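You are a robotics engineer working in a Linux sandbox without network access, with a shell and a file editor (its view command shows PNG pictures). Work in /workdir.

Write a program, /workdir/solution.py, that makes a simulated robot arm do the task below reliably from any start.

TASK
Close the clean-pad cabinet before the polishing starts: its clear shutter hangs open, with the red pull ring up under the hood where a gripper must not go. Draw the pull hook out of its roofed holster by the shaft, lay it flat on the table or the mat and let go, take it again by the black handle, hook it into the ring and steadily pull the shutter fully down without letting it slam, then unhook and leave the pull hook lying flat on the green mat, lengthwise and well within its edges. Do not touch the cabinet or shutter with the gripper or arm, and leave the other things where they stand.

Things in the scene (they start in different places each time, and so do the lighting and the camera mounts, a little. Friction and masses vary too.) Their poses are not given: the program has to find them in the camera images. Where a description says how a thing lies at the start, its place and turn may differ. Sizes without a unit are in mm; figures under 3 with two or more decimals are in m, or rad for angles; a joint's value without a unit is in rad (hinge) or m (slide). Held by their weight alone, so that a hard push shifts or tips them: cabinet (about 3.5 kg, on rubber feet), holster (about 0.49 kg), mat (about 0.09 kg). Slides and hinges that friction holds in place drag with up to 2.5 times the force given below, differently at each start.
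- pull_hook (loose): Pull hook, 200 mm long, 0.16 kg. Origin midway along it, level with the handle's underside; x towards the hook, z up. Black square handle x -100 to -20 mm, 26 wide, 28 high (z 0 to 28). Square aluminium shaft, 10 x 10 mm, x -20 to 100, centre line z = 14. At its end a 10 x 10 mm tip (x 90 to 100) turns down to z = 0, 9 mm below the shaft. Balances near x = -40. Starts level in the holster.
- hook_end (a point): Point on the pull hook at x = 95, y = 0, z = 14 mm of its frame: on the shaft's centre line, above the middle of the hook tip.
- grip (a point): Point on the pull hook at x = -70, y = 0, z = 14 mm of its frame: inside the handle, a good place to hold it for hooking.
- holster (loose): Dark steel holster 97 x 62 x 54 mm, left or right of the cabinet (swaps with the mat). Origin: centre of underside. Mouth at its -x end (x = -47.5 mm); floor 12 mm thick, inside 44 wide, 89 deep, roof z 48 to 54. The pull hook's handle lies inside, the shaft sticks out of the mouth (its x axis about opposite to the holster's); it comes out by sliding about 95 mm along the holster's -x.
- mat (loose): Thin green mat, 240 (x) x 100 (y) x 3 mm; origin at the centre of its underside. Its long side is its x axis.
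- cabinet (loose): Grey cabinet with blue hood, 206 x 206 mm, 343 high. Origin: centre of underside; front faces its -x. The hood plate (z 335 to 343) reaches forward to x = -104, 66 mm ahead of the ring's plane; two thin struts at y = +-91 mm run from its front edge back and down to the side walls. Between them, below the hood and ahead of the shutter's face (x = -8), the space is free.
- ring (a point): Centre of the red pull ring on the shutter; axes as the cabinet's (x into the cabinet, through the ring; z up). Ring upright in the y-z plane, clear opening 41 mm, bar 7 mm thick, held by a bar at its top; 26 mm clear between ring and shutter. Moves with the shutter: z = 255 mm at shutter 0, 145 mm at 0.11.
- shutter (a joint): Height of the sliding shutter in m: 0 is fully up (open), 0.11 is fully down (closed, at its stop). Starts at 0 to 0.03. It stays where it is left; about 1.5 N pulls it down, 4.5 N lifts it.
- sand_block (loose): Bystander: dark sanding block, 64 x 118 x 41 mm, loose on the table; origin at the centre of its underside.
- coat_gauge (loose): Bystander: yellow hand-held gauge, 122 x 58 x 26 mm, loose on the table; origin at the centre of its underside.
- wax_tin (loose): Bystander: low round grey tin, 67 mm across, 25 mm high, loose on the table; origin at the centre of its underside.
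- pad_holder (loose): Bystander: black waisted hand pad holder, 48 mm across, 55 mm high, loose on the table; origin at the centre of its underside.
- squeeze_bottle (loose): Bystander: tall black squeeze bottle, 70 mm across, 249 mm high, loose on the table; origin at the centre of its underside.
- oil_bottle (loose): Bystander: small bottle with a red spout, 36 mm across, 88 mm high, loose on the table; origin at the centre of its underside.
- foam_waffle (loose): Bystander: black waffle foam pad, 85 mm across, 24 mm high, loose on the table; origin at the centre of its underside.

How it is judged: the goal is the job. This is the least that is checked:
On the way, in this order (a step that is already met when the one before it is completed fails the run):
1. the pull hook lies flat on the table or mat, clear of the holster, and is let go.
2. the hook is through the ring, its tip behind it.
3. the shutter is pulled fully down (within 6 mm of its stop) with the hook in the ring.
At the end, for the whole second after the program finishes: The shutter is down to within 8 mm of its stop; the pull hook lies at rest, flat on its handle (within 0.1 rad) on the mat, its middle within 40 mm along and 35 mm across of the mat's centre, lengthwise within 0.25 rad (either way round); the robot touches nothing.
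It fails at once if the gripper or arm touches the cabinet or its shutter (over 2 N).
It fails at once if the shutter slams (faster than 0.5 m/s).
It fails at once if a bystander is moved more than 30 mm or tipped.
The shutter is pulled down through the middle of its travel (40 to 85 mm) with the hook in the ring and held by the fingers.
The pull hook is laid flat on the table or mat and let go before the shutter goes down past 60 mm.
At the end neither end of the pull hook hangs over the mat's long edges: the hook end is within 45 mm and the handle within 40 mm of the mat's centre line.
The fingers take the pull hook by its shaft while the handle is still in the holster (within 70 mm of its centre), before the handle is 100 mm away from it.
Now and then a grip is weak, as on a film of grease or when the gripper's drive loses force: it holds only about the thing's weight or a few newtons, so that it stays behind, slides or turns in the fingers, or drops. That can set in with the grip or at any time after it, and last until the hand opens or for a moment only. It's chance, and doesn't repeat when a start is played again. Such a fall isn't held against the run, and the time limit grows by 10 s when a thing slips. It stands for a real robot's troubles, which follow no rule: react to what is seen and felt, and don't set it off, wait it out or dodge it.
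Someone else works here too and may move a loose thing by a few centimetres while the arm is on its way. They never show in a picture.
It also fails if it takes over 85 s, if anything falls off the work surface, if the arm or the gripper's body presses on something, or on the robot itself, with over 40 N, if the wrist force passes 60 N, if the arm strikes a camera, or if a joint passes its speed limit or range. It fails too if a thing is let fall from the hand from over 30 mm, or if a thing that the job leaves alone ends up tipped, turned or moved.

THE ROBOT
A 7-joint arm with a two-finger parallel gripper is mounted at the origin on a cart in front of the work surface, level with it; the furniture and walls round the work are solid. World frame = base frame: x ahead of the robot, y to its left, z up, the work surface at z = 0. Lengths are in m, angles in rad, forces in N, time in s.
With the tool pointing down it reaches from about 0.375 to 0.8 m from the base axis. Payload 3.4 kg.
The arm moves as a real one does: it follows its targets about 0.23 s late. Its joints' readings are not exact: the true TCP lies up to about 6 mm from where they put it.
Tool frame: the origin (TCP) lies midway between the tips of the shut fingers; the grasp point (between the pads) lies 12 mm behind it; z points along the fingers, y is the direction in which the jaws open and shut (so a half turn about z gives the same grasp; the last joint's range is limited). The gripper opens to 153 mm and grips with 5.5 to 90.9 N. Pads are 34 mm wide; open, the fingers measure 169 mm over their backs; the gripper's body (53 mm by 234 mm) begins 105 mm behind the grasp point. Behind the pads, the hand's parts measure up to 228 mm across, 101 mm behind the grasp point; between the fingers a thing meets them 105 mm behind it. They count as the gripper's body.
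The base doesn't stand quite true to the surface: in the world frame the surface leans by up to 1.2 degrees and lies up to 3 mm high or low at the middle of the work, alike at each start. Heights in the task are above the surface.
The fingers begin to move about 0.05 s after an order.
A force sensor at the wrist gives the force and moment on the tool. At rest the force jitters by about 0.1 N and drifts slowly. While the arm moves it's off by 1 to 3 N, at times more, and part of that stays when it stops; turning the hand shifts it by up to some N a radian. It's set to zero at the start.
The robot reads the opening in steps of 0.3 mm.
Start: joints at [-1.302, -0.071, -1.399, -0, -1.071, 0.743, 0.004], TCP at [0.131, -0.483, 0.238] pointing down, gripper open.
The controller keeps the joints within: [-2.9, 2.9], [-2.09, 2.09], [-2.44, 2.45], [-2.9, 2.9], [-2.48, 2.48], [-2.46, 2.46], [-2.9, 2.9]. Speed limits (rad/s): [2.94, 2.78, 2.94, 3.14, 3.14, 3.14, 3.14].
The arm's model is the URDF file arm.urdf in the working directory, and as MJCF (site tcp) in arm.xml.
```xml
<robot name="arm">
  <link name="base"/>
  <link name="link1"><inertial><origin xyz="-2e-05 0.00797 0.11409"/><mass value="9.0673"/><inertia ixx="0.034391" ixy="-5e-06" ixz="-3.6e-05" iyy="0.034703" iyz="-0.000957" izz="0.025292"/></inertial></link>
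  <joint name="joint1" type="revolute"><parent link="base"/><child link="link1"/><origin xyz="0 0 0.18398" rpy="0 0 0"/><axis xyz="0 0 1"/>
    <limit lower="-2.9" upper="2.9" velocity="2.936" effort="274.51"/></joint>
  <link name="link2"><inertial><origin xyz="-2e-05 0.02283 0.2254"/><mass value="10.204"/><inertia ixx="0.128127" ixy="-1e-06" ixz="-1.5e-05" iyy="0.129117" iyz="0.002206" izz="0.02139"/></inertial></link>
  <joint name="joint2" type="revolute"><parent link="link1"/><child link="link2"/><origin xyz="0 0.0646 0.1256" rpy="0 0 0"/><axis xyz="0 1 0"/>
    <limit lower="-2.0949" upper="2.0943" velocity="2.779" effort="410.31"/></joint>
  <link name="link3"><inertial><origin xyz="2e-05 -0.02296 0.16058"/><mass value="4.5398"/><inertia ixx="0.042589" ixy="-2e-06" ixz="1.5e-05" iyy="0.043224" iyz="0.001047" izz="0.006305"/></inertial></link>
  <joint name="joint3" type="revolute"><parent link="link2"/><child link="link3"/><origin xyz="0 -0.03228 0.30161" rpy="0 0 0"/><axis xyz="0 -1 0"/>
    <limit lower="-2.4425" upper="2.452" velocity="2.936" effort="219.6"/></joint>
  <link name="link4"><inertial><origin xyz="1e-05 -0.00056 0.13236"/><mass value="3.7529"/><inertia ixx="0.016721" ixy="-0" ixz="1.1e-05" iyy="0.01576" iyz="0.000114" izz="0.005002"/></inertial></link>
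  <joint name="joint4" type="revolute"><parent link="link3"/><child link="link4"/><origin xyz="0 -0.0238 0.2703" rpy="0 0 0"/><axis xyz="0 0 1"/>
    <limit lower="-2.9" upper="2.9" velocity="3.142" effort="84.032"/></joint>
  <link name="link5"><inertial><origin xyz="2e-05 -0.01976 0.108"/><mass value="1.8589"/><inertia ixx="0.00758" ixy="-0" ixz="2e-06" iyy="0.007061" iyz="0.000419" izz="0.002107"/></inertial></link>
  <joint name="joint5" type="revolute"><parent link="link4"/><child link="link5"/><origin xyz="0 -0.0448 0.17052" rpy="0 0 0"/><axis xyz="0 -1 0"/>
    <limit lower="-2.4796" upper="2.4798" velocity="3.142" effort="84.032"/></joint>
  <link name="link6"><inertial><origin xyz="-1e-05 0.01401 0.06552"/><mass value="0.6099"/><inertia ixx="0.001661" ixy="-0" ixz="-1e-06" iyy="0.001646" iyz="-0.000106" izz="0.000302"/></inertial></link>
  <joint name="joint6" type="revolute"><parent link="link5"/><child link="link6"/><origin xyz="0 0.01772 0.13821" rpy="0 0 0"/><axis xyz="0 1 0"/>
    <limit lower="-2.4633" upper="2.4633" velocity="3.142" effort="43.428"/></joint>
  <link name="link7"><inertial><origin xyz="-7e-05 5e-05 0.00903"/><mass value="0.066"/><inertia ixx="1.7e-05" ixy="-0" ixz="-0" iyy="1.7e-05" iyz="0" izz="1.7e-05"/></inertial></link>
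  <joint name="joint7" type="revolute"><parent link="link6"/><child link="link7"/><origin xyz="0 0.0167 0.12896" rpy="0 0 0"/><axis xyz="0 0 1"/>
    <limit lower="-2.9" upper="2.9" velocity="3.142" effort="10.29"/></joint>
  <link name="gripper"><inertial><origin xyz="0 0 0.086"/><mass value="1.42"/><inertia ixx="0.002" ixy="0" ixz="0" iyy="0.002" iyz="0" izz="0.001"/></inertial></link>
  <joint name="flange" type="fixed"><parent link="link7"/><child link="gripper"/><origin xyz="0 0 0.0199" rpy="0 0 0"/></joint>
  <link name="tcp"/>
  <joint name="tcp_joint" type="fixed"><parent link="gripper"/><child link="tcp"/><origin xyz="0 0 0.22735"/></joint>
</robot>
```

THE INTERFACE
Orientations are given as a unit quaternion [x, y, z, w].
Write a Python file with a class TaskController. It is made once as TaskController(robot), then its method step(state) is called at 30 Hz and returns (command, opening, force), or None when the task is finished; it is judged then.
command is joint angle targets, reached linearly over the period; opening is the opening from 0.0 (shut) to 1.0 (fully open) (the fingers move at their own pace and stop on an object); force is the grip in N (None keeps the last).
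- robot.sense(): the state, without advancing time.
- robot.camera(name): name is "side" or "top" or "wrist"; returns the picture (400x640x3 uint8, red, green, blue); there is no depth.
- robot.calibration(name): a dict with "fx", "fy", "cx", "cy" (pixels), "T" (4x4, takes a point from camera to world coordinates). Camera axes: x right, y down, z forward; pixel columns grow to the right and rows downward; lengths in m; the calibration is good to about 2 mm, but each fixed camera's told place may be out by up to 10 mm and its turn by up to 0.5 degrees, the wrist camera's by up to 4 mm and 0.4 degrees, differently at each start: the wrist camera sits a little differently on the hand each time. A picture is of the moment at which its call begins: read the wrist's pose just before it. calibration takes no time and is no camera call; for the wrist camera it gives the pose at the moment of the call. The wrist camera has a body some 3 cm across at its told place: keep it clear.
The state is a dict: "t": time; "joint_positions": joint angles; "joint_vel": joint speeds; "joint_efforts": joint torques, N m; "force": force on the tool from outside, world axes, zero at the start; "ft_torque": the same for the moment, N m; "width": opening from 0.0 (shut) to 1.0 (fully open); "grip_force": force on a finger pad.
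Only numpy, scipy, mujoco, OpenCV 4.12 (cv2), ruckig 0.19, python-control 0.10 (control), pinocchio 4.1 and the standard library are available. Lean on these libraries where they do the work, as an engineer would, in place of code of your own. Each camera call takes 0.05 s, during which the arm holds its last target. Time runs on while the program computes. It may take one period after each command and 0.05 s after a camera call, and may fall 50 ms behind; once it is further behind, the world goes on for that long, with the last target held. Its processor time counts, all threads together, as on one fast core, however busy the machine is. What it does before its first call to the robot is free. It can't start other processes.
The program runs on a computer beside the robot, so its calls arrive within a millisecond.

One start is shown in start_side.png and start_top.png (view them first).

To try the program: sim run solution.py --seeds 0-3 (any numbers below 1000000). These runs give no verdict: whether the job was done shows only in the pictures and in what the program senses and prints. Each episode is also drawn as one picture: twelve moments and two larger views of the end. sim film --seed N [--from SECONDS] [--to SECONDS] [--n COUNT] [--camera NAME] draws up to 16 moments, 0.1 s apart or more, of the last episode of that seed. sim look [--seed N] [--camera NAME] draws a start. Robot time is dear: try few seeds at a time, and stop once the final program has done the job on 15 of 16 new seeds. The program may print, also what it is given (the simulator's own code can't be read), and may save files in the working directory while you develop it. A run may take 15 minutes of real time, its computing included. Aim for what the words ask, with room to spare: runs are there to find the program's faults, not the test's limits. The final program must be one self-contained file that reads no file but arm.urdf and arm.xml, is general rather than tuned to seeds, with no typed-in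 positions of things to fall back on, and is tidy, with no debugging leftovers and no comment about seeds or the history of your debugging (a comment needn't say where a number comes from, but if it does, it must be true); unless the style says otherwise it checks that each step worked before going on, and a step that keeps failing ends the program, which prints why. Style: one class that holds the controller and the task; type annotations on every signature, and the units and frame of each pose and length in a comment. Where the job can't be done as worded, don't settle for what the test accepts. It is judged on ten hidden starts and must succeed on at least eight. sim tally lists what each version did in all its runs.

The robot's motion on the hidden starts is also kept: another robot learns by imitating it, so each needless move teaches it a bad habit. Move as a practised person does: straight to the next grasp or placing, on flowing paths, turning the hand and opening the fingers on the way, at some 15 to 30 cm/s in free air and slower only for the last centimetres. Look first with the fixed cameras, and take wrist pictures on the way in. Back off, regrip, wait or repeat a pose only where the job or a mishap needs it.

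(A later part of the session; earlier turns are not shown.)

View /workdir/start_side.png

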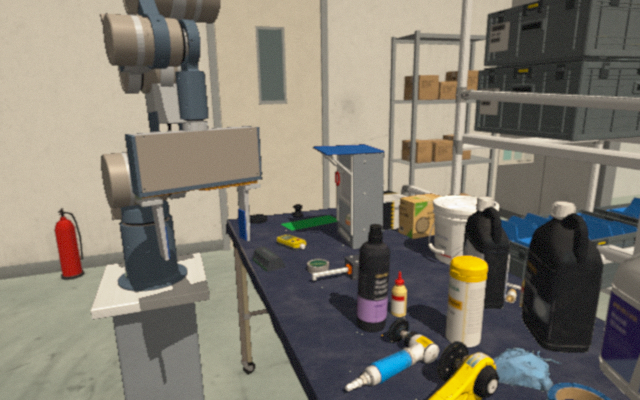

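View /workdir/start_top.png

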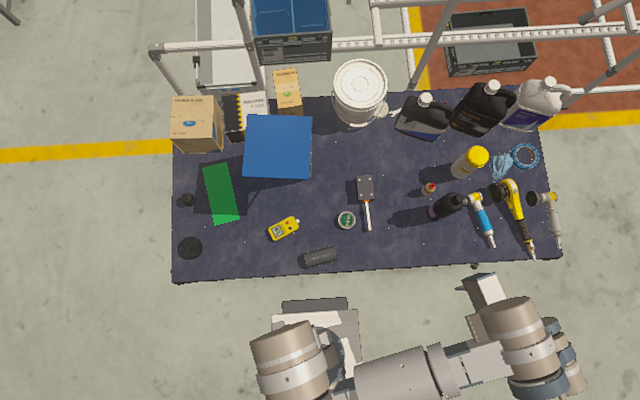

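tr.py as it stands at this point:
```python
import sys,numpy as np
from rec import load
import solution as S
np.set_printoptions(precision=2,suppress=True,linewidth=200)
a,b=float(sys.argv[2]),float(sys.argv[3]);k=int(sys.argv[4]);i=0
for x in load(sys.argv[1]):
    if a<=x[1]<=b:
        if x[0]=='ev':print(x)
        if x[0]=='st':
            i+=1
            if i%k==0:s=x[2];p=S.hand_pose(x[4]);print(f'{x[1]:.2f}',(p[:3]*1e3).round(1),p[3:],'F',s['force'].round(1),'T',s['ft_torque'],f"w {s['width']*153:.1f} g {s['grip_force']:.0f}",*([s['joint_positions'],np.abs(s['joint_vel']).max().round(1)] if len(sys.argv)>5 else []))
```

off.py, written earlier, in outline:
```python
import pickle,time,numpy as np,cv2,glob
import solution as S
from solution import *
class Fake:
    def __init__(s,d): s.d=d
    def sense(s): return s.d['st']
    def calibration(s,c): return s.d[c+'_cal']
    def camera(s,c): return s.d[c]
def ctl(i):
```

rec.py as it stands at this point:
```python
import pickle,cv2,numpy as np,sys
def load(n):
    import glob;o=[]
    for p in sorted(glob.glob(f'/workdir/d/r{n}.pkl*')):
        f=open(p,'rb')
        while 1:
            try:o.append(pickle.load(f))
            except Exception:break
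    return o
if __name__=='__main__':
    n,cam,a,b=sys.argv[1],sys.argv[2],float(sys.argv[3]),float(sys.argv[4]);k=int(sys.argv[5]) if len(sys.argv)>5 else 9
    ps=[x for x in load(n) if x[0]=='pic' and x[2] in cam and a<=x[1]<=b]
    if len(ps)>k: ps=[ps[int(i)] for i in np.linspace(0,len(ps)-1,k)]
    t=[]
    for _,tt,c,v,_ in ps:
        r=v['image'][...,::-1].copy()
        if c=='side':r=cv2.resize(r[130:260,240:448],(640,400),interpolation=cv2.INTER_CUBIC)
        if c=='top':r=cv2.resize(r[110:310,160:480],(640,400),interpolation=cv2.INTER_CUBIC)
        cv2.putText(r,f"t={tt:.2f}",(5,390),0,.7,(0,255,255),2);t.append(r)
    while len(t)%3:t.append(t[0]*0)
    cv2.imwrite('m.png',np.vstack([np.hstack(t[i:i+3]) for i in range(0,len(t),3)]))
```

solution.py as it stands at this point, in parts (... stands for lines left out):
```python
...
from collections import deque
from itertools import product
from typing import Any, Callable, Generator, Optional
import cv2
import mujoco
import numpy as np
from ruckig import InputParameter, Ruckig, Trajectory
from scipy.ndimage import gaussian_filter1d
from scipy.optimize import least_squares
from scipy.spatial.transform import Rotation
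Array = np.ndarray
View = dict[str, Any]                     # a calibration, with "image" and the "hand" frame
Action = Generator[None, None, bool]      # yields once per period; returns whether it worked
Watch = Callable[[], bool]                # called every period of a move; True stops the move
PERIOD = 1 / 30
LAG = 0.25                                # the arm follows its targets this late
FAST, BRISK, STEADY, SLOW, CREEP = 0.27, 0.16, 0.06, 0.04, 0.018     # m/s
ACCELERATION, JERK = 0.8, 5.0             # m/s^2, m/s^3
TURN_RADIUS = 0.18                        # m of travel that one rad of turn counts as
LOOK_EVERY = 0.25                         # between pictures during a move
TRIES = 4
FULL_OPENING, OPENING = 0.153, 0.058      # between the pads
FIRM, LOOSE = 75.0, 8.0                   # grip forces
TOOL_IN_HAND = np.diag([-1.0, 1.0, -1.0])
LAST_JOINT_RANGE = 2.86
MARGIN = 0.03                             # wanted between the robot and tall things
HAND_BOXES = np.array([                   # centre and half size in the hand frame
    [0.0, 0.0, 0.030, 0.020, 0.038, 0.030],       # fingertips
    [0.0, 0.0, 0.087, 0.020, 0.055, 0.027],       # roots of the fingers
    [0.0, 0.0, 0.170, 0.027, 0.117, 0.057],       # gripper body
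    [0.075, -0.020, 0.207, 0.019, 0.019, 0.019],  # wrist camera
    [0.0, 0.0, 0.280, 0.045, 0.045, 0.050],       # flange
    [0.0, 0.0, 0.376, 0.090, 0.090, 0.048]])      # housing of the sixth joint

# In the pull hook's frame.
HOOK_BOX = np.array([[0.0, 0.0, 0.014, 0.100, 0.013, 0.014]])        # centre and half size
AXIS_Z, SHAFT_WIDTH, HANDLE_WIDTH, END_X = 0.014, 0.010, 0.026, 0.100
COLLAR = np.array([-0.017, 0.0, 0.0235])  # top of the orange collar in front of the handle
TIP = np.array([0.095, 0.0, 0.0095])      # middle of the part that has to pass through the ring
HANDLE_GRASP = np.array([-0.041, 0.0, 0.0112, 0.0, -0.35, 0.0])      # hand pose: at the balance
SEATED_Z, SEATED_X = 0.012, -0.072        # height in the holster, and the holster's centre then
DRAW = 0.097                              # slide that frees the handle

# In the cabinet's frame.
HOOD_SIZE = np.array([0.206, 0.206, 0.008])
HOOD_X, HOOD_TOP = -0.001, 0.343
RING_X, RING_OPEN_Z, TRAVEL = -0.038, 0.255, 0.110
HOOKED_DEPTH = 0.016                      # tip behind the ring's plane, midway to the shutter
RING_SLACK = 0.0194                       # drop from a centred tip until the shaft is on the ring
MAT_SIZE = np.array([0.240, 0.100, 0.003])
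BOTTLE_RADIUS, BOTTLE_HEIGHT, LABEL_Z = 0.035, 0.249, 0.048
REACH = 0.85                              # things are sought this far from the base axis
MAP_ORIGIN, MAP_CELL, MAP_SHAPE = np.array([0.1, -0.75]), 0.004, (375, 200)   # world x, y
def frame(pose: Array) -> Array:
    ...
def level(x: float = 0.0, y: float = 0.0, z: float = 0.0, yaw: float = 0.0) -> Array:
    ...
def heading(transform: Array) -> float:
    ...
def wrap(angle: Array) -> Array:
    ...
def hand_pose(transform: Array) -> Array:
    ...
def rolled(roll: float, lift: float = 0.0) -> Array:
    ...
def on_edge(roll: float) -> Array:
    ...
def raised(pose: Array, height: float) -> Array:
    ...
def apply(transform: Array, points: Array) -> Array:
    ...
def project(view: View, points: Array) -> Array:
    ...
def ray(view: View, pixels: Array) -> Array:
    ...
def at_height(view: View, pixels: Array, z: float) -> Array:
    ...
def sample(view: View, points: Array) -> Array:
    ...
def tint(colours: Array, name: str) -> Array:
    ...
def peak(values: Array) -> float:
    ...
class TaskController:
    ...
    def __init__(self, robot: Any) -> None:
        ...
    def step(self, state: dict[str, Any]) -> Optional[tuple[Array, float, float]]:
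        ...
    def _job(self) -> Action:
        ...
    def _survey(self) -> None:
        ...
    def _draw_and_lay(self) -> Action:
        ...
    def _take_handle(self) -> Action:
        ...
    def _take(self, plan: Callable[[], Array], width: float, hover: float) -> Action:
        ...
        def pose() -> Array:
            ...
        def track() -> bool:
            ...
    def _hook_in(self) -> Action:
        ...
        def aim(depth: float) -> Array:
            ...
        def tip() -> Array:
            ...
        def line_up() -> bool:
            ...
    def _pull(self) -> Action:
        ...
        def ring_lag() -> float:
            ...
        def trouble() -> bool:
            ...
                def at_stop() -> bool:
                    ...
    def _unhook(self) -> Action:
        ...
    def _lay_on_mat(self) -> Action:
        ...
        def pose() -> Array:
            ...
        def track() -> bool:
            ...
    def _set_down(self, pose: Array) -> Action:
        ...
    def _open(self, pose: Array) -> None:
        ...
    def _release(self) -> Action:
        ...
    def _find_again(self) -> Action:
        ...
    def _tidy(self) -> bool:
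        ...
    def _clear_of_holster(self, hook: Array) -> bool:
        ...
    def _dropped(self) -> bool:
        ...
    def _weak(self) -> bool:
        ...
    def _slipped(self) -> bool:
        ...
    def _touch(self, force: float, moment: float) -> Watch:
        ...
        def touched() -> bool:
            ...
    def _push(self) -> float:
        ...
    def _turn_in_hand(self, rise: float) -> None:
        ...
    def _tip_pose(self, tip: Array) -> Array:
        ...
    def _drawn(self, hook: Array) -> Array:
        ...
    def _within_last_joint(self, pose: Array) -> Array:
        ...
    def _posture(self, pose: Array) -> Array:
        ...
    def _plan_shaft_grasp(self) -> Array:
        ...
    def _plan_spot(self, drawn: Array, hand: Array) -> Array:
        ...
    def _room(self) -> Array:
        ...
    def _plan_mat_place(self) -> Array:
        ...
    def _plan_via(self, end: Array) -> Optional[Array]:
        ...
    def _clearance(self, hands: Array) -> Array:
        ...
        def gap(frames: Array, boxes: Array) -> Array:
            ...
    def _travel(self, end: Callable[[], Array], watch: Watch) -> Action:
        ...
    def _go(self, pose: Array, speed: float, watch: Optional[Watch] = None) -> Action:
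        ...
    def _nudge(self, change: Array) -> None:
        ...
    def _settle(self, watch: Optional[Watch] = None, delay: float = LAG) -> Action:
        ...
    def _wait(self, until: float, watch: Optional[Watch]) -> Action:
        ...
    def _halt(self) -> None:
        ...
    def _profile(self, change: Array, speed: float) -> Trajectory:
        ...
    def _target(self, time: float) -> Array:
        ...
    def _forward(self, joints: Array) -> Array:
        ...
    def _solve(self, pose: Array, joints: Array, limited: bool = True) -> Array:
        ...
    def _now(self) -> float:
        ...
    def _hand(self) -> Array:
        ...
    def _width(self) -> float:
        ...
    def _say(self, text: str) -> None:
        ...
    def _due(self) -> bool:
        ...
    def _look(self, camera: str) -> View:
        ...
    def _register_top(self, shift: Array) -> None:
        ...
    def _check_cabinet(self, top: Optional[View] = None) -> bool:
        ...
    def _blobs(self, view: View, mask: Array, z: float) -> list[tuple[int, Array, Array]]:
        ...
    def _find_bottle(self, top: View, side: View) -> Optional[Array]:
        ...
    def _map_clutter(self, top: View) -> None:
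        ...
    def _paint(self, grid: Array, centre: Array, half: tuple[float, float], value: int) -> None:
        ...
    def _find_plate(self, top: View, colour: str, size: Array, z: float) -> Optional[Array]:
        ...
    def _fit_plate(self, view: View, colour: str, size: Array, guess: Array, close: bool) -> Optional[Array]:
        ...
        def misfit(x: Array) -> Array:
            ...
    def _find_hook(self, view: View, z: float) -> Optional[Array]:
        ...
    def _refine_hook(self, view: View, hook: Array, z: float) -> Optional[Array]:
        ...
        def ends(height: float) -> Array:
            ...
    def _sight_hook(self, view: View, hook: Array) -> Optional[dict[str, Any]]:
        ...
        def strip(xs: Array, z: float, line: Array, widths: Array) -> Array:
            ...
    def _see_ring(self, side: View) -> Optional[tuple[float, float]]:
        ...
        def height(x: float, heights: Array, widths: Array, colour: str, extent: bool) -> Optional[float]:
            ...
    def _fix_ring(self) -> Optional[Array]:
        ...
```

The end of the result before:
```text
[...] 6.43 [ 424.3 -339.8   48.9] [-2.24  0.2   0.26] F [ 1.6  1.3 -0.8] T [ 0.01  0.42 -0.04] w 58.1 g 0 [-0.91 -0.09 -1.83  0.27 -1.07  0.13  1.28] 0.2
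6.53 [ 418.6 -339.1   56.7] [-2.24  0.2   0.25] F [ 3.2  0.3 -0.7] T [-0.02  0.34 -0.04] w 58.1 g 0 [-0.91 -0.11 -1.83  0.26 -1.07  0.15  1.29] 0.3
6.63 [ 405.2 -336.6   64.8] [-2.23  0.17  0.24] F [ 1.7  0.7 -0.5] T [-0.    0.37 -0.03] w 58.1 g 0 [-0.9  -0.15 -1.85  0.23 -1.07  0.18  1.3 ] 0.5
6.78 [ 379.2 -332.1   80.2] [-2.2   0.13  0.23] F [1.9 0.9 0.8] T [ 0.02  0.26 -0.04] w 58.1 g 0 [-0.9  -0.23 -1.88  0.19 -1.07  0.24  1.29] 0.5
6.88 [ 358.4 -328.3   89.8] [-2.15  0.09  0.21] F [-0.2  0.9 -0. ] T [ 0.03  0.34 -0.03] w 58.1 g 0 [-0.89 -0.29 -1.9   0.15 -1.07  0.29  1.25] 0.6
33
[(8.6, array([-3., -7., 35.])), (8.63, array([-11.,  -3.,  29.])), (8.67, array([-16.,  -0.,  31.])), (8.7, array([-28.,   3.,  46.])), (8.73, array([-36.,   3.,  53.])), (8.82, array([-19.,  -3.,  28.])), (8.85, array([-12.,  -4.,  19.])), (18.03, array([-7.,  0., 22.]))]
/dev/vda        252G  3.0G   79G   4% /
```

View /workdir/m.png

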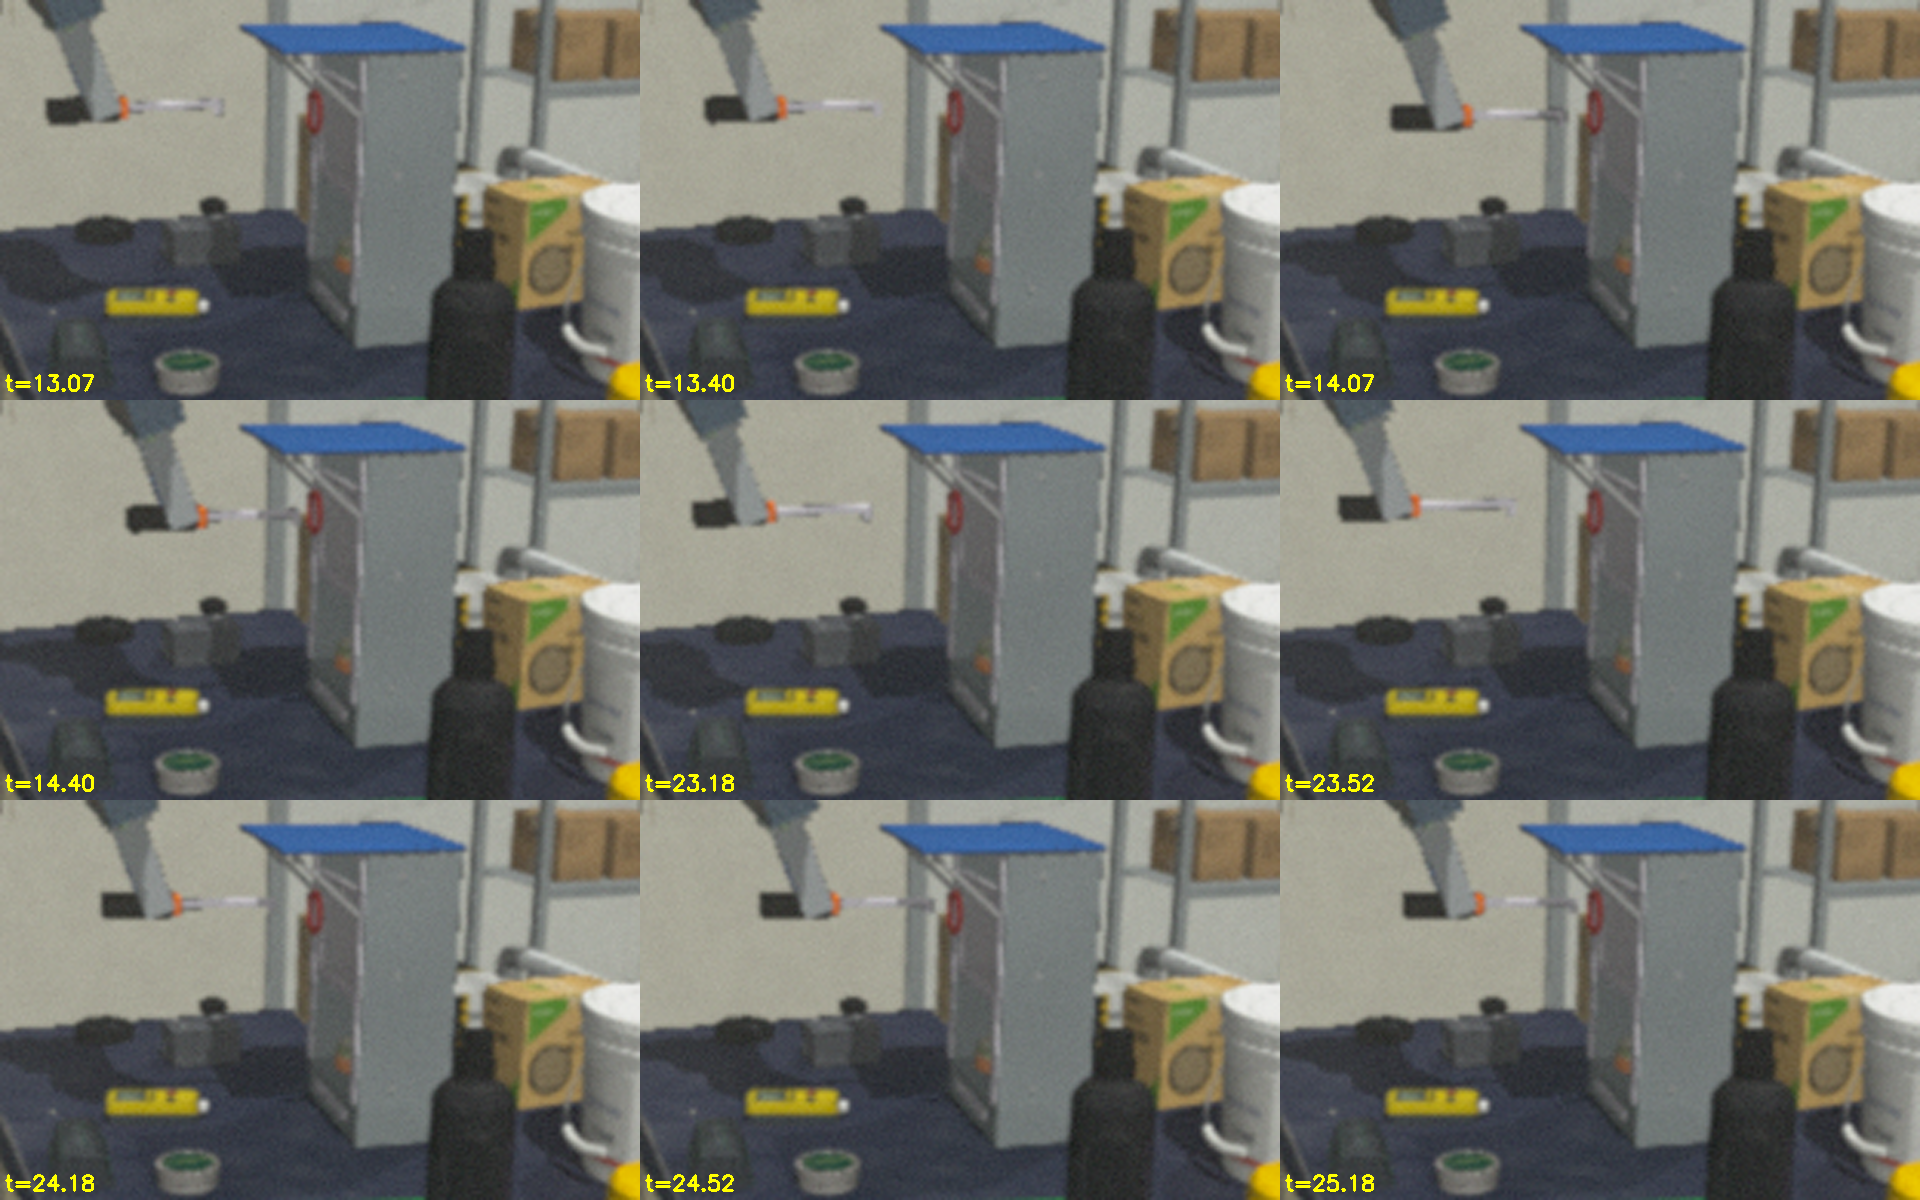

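```bash
cd /workdir; python3 tr.py 18965914 8.1 9.1 1;python3 tr.py 18965914 17.8 18.2 1; cat > wv.py <<'E'
from off import *
from rec import load
import sys
c=ctl(0)
for x in load(sys.argv[1]):
    if x[0]=='pic' and x[2]=='wrist' and float(sys.argv[2])<x[1]<float(sys.argv[3]):
        v=dict(x[3]);v['image']=v['image'].astype('f4');k=x[4]
        h=c._find_hook(v,k['hook'][2,3]) if k['held'] is None else None
        m=c._fit_plate(v,'green',MAT_SIZE,k['mat'],True)
        s=c._sight_hook(v,v['hand']@k['held']) if k['held'] is not None else None
        print(round(x[1],2),P(v['hand']),'hook',h if h is None else P(h),'mat',m if m is None else P(m),s and {a:(None if b is None else round(float(b)*1e3,1)) for a,b in s.items() if a not in('across','end_z')})
E
python3 wv.py 18965914 0 20 | grep -v "hook None mat None None"; python3 - <<'E'
from rec import load
import numpy as np
for n in (0,18965914,18966074,18965926):
  print([ (x[3]['image'][20:100,230:300].mean((0,1)).round(1).tolist(),) for x in load(n) if x[0]=='pic' and x[2]=='side'][:4])
E
```

```text
8.10 [407.8 293.5  11. ] [ 1.59  0.   -0.  ] F [ 1.6 -2.7 -1.9] T [0.11 0.   0.02] w 9.7 g 75
8.13 [407.8 293.5  10.5] [ 1.58  0.   -0.  ] F [ 1.4 -2.6 -2.1] T [ 0.11 -0.02  0.01] w 9.7 g 75
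8.17 [407.9 293.5   9.8] [ 1.58  0.   -0.  ] F [ 1.4 -2.7 -1.9] T [ 0.1  -0.02 -0.  ] w 9.7 g 75
8.20 [407.9 293.5   9.2] [ 1.58  0.   -0.  ] F [ 1.6 -2.7 -1.9] T [ 0.11 -0.01  0.03] w 9.7 g 75
8.23 [407.9 293.4   8.5] [ 1.57  0.   -0.  ] F [ 1.5 -2.6 -2. ] T [ 0.11 -0.02  0.02] w 9.7 g 75
8.27 [407.9 293.4   7.8] [ 1.57  0.   -0.  ] F [ 1.5 -2.3 -2. ] T [0.1  0.   0.01] w 9.7 g 75
8.30 [407.9 293.4   7.1] [1.57 0.   0.  ] F [ 1.4 -2.5 -2. ] T [ 0.09 -0.03  0.02] w 9.7 g 75
8.33 [407.9 293.4   6.5] [1.57 0.   0.  ] F [ 1.5 -2.6 -1.7] T [ 0.12 -0.02  0.02] w 9.7 g 75
8.37 [407.9 293.4   5.8] [1.57 0.   0.  ] F [ 1.6 -2.4 -1.5] T [ 0.11 -0.02  0.01] w 9.7 g 75
8.40 [407.9 293.4   5.2] [1.57 0.   0.  ] F [ 1.9 -2.4 -1.9] T [ 0.11 -0.02  0.03] w 9.7 g 75
8.43 [407.9 293.4   4.6] [1.57 0.   0.  ] F [ 1.7 -2.5 -1.7] T [ 0.12 -0.01  0.01] w 9.7 g 75
8.47 [407.9 293.4   4. ] [1.57 0.   0.  ] F [ 1.7 -2.1 -1.8] T [ 0.11 -0.02  0.01] w 9.7 g 75
8.50 [407.9 293.4   3.4] [1.57 0.   0.  ] F [ 1.7 -2.4 -1.9] T [ 0.1  -0.01  0.02] w 9.7 g 75
8.53 [407.9 293.4   2.8] [1.57 0.   0.  ] F [ 1.4 -2.4 -0.6] T [0.13 0.   0.04] w 9.7 g 75
('ev', 8.5667, '_release')
8.57 [408.  293.5   2.3] [1.57 0.   0.  ] F [-0.7 -5.2 17. ] T [0.12 0.39 0.05] w 9.7 g 83
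8.60 [408.  293.5   2.2] [1.57 0.   0.  ] F [-3.3 -6.7 35.4] T [-0.07  1.    0.06] w 9.7 g 92
8.63 [407.8 293.4   2.2] [1.57 0.   0.  ] F [-10.7  -3.3  29.1] T [0.1  2.88 0.06] w 10.3 g 15
8.67 [406.5 293.3   2.3] [1.57 0.   0.  ] F [-15.9  -0.3  31.4] T [0.91 4.25 0.12] w 14.4 g 16
('ev', 8.7, '_take_handle')
8.70 [404.2 293.2   2.3] [1.57 0.   0.01] F [-28.1   3.3  45.9] T [1.79 6.49 0.14] w 19.9 g 23
8.73 [401.1 293.1   2.4] [1.57 0.   0.02] F [-36.1   2.6  52.9] T [1.76 8.02 0.13] w 26.4 g 27
8.82 [399.7 292.9   2.8] [1.57 0.01 0.02] F [-18.7  -3.1  27.6] T [0.08 4.15 0.09] w 44.3 g 14
8.85 [401.5 293.    2.8] [1.57 0.   0.01] F [-12.2  -3.7  18.9] T [-0.04  2.83  0.1 ] w 50.7 g 10
8.88 [403.5 293.2   2.8] [1.57 0.   0.01] F [-6.1 -3.4 10.2] T [-0.08  1.53  0.07] w 54.5 g 5
8.92 [405.3 293.5   2.8] [1.57 0.   0.01] F [-0.4 -2.8  2.3] T [-0.04  0.4   0.05] w 56.3 g 1
8.95 [406.6 293.7   2.9] [1.57 0.   0.  ] F [ 2.4 -2.  -0.4] T [ 0.03 -0.12  0.04] w 57.2 g 0
8.98 [407.3 293.7   3.3] [1.57 0.   0.  ] F [ 2.4 -2.4 -0.6] T [ 0.04 -0.1   0.01] w 57.5 g 0
9.02 [407.1 293.4   4.1] [1.57 0.   0.  ] F [ 1.6 -2.4 -1.1] T [ 0.02 -0.05  0.03] w 57.8 g 0
9.10 [406.2 292.4   8.7] [1.57 0.   0.  ] F [ 1.6 -3.3 -0.6] T [-0.01  0.01  0.04] w 58.1 g 0
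17.80 [ 569.1 -261.1   10.9] [-0.2  -0.35 -0.  ] F [-2.  -1.3 -2.4] T [0.13 0.61 0.02] w 25.5 g 75
17.83 [ 569.  -261.    10.1] [-0.2  -0.35 -0.  ] F [-1.5 -1.3 -2.3] T [0.12 0.61 0.02] w 25.5 g 75
17.87 [ 568.9 -261.     9.4] [-0.2  -0.35 -0.  ] F [-1.7 -1.6 -2.2] T [0.12 0.62 0.01] w 25.5 g 75
17.90 [ 568.9 -260.9    8.7] [-0.2  -0.35 -0.  ] F [-1.7 -1.3 -2.1] T [0.12 0.62 0.01] w 25.5 g 75
17.93 [ 568.9 -260.9    8. ] [-0.2  -0.35 -0.  ] F [-1.8 -1.2 -2.4] T [0.12 0.61 0.03] w 25.5 g 75
17.97 [ 568.9 -260.9    7.4] [-0.2  -0.35 -0.  ] F [-1.9 -1.4 -2.4] T [0.13 0.61 0.02] w 25.5 g 75
('ev', 18.0, '_release')
18.00 [ 569.  -260.9    6.9] [-0.2  -0.35 -0.  ] F [-3.6 -0.7  6.8] T [0.28 0.77 0.03] w 25.5 g 75
18.03 [ 569.2 -261.     6.6] [-0.2  -0.35 -0.  ] F [-7.3  0.1 22. ] T [0.43 0.54 0.08] w 25.5 g 75
18.07 [ 569.6 -261.2    6.5] [-0.2  -0.35 -0.  ] F [-0.3 -2.3 -0.2] T [-0.05  0.3  -0.02] w 26.4 g 0
18.10 [ 569.6 -261.1    6.2] [-0.2  -0.35 -0.  ] F [-1.  -1.9 -0. ] T [ 0.04  0.38 -0.01] w 30.5 g 0
('ev', 18.1333, '_find_again')
18.13 [ 569.4 -261.     5.9] [-0.2  -0.35 -0.  ] F [-2.2 -1.1 -1.4] T [0.11 0.5  0.  ] w 36.1 g 0
18.17 [ 569.3 -261.     5.8] [-0.2  -0.35 -0.  ] F [-1.9 -1.2 -0.9] T [0.08 0.5  0.01] w 42.8 g 0
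18.20 [ 569.3 -260.9    5.8] [-0.2  -0.35 -0.  ] F [-1.6 -1.4 -0.7] T [0.08 0.46 0.01] w 49.5 g 0
3.13 [426.7 135.7 143.9 126.2] hook [ 526.8  304.5    2.5 -178.4] mat None None
3.92 [506.9 297.3 100.4 178.8] hook [ 522.1  296.4    7.2 -178.7] mat None None
4.2 [ 508.5  302.4   62.6 -178.7] hook [ 521.5  296.4    8.4 -178.4] mat None None
4.48 [ 505.5  297.6   42.5 -178.5] hook [ 521.8  296.3    8.5 -178.5] mat None None
5.58 [ 505.1  296.1   14.1 -178.5] hook None mat None {'offset': 0.6, 'slope': 4.3, 'collar': None, 'end': 0.0, 'score': 817.2}
5.87 [ 502.3  295.3   15.3 -178.6] hook None mat None {'offset': -0.1, 'slope': 15.6, 'collar': None, 'end': 0.0, 'score': 818.7}
6.15 [ 476.7  294.8   16.4 -178.6] hook None mat None {'offset': -0.0, 'slope': 15.6, 'collar': None, 'end': 0.1, 'score': 803.2}
6.43 [ 443.2  293.9   16.5 -178.5] hook None mat None {'offset': -0.0, 'slope': 15.3, 'collar': None, 'end': 0.1, 'score': 798.3}
6.72 [413.9 293.   16.4 179.5] hook None mat None {'offset': -0.1, 'slope': 15.3, 'collar': None, 'end': 0.0, 'score': 810.0}
7.0 [407.5 293.1  15.8 165.3] hook None mat None {'offset': 0.4, 'slope': 6.1, 'collar': None, 'end': 0.0, 'score': 916.3}
7.28 [407.3 293.2  15.  142.5] hook None mat None {'offset': 0.5, 'slope': 3.1, 'collar': None, 'end': -0.1, 'score': 926.9}
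9.3 [408.6 293.3  31.2  89.9] hook [406.6 276.7  -3.   89.5] mat None None
9.58 [408.1 277.1  48.4  90.4] hook [406.5 277.3   1.8  89.4] mat None None
9.87 [405.6 239.8  46.2  89. ] hook [406.2 277.5  -3.   89.5] mat None None
10.98 [406.3 236.6   9.1  89.5] hook None mat None {'offset': 0.5, 'slope': -0.8, 'collar': 1.0, 'end': None, 'score': 1388.0}
11.27 [404.9 236.6  10.5  89.4] hook None mat None {'offset': 0.5, 'slope': -0.6, 'collar': 0.9, 'end': None, 'score': 1338.1}
11.55 [405.1 236.2  45.3  89.3] hook None mat None {'offset': 0.5, 'slope': -0.7, 'collar': 1.0, 'end': None, 'score': 1367.5}
11.83 [408.1 228.5  98.3  84.4] hook None mat None {'offset': 0.6, 'slope': -1.8, 'collar': 1.0, 'end': None, 'score': 1379.2}
12.12 [405.5 192.6 138.4  65.7] hook None mat None {'offset': 0.5, 'slope': 0.7, 'collar': 0.9, 'end': None, 'score': 1343.7}
12.4 [404.1 147.2 178.6  42. ] hook None mat None {'offset': 0.6, 'slope': -2.5, 'collar': 0.9, 'end': None, 'score': 1320.8}
15.02 [491.1  39.9 246.7  -5.9] hook None mat [ 606.9 -271.    -3.8  -11.7] {'offset': 0.3, 'slope': 2.8, 'collar': 0.9, 'end': None, 'score': 766.4}
15.3 [491.5  35.8 245.   -5.9] hook None mat [ 606.9 -271.5   -4.1  -11.7] {'offset': 0.4, 'slope': 1.8, 'collar': 1.0, 'end': None, 'score': 773.3}
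15.58 [485.5  -8.4 221.1  -7.2] hook None mat [ 606.7 -274.4   -8.3  -11.6] {'offset': 0.3, 'slope': 0.2, 'collar': 1.0, 'end': None, 'score': 962.9}
15.87 [484.4 -70.1 191.1  -8.6] hook None mat [ 607.5 -273.5   -8.1  -11.5] {'offset': 0.3, 'slope': -1.3, 'collar': 0.9, 'end': None, 'score': 1219.8}
16.15 [ 504.2 -132.7  157.9   -9.6] hook None mat [ 607.9 -271.6   -6.   -11.5] {'offset': 0.4, 'slope': -0.2, 'collar': 1.0, 'end': None, 'score': 1374.6}
16.43 [ 533.5 -195.3  127.7  -10.5] hook None mat [ 608.8 -270.2   -3.5  -11.5] {'offset': 0.4, 'slope': -0.2, 'collar': 1.0, 'end': None, 'score': 1257.5}
16.72 [ 558.6 -247.4  101.7  -11.4] hook None mat [ 608.7 -269.    -3.   -11.5] {'offset': 0.5, 'slope': -2.4, 'collar': 1.0, 'end': None, 'score': 1469.8}
19.03 [ 570.5 -261.7   76.3  -11.5] hook [ 610.7 -268.7   -7.5  -12.3] mat [ 609.3 -268.1   -2.8  -11.6] None
19.32 [ 568.5 -260.6   78.   -11.5] hook [ 610.7 -269.1   -7.6  -11.7] mat [ 609.4 -268.1   -3.1  -11.6] None
19.6 [ 570.3 -261.    62.7  -11.7] hook [ 610.7 -268.8   -8.   -12.3] mat [ 609.3 -268.1   -3.6  -11.6] None
19.88 [ 570.  -260.5   38.2  -11.9] hook [ 610.8 -268.7   -7.3  -12.3] mat [ 608.9 -268.1   -3.4  -11.5] None
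[([118.8, 116.5, 105.1],), ([104.0, 102.7, 94.4],), ([105.6, 103.7, 95.2],), ([107.3, 104.9, 95.8],)]
[([143.3, 145.7, 135.3],), ([120.8, 123.5, 116.1],), ([116.2, 119.2, 112.4],), ([114.9, 117.8, 111.1],)]
[([124.8, 126.4, 114.9],), ([110.9, 113.0, 103.8],), ([106.9, 109.1, 100.5],), ([107.2, 109.1, 100.4],)]
[([131.4, 124.5, 109.1],), ([117.4, 112.5, 99.9],), ([114.6, 109.8, 97.7],), ([114.1, 109.1, 97.0],)]
```

```bash
cd /workdir; sed -i 's/COLLAR = np.array(\[-0.017,/COLLAR = np.array([-0.015,/' solution.py; cat > sv.py <<'E'
from off import *
from rec import load
import sys
c=ctl(0);T=[]
for n in sys.argv[1:]:
  L=load(n);tp=[x[1] for x in L if x[0]=='ev' and x[2]=='_pull'] or [99]
  for x in [x for x in L if x[0]=='pic' and x[2]=='side' and x[4]['held'] is not None and x[1]<tp[0]][:6]:
    v=dict(x[3]);v['image']=v['image'].astype('f4');hook=v['hand']@x[4]['held']
    xs=np.arange(-.11,.11,.001);zs=np.arange(.03,-.03,-.001)
    pts=np.zeros((len(zs),len(xs),3));pts[...,0]=xs;pts[...,2]=zs[:,None]+.014
    col=sample(v,apply(hook,pts));d=col-np.median(col,axis=0);f=np.tanh(np.abs(d).max(2)/20)
    o=np.clip(tint(col,'orange')-.12,0,.15)[:,(xs>-.04)&(xs<.01)]
    sh=f[:,(xs>.01)&(xs<.085)].mean(1);sh=np.convolve(sh,np.ones(11),'same')
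    hd=col[:,(xs>-.095)&(xs<-.07)].mean((1,2));hd=np.clip(np.median(hd[[0,1,-1,-2]])-hd,0,None)
    print(n,round(x[1],2),'collar %.1f shaft %.1f handle %.1f'%(1e3*np.average(zs,weights=o.sum(1)),1e3*(zs[0]-.001*peak(sh)),1e3*np.average(zs,weights=hd)))
    T.append(cv2.resize(np.vstack([col[...,::-1],np.dstack([f*255]*3)]).astype('u1'),None,fx=1.4,fy=1.4))
  while len(T)%6:T.append(T[0]*0)
cv2.imwrite('m.png',np.vstack([np.hstack(T[i:i+6]) for i in range(0,len(T),6)]))
E
python3 sv.py 0 18965914 18966074 18965926
```

View /workdir/m.png

```text
0 11.92 collar -0.9 shaft 0.3 handle -2.0
0 12.25 collar -1.4 shaft -0.1 handle -1.9
0 12.58 collar -1.0 shaft -0.4 handle -1.3
18965914 13.07 collar 3.2 shaft 3.3 handle 1.1
18965914 13.4 collar 2.9 shaft 3.5 handle 2.6
18965914 13.73 collar 3.1 shaft 3.1 handle 2.2
18965914 14.07 collar 2.1 shaft 2.4 handle 2.0
18965914 14.4 collar 1.9 shaft 1.7 handle 2.2
18965914 14.73 collar 2.9 shaft 1.8 handle 2.0
18966074 15.3 collar 16.7 shaft 16.0 handle 14.9
18966074 15.77 collar 16.4 shaft 17.2 handle 14.9
18966074 16.1 collar 16.3 shaft 16.8 handle 14.9
18966074 16.43 collar 16.3 shaft 16.1 handle 15.1
18966074 16.77 collar 17.5 shaft 15.9 handle 15.0
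18966074 17.1 collar 16.5 shaft 15.8 handle 14.9
18965926 11.32 collar 9.3 shaft 10.0 handle 8.9
18965926 11.65 collar 9.6 shaft 9.9 handle 8.7
18965926 11.98 collar 10.5 shaft 9.7 handle 9.1
```

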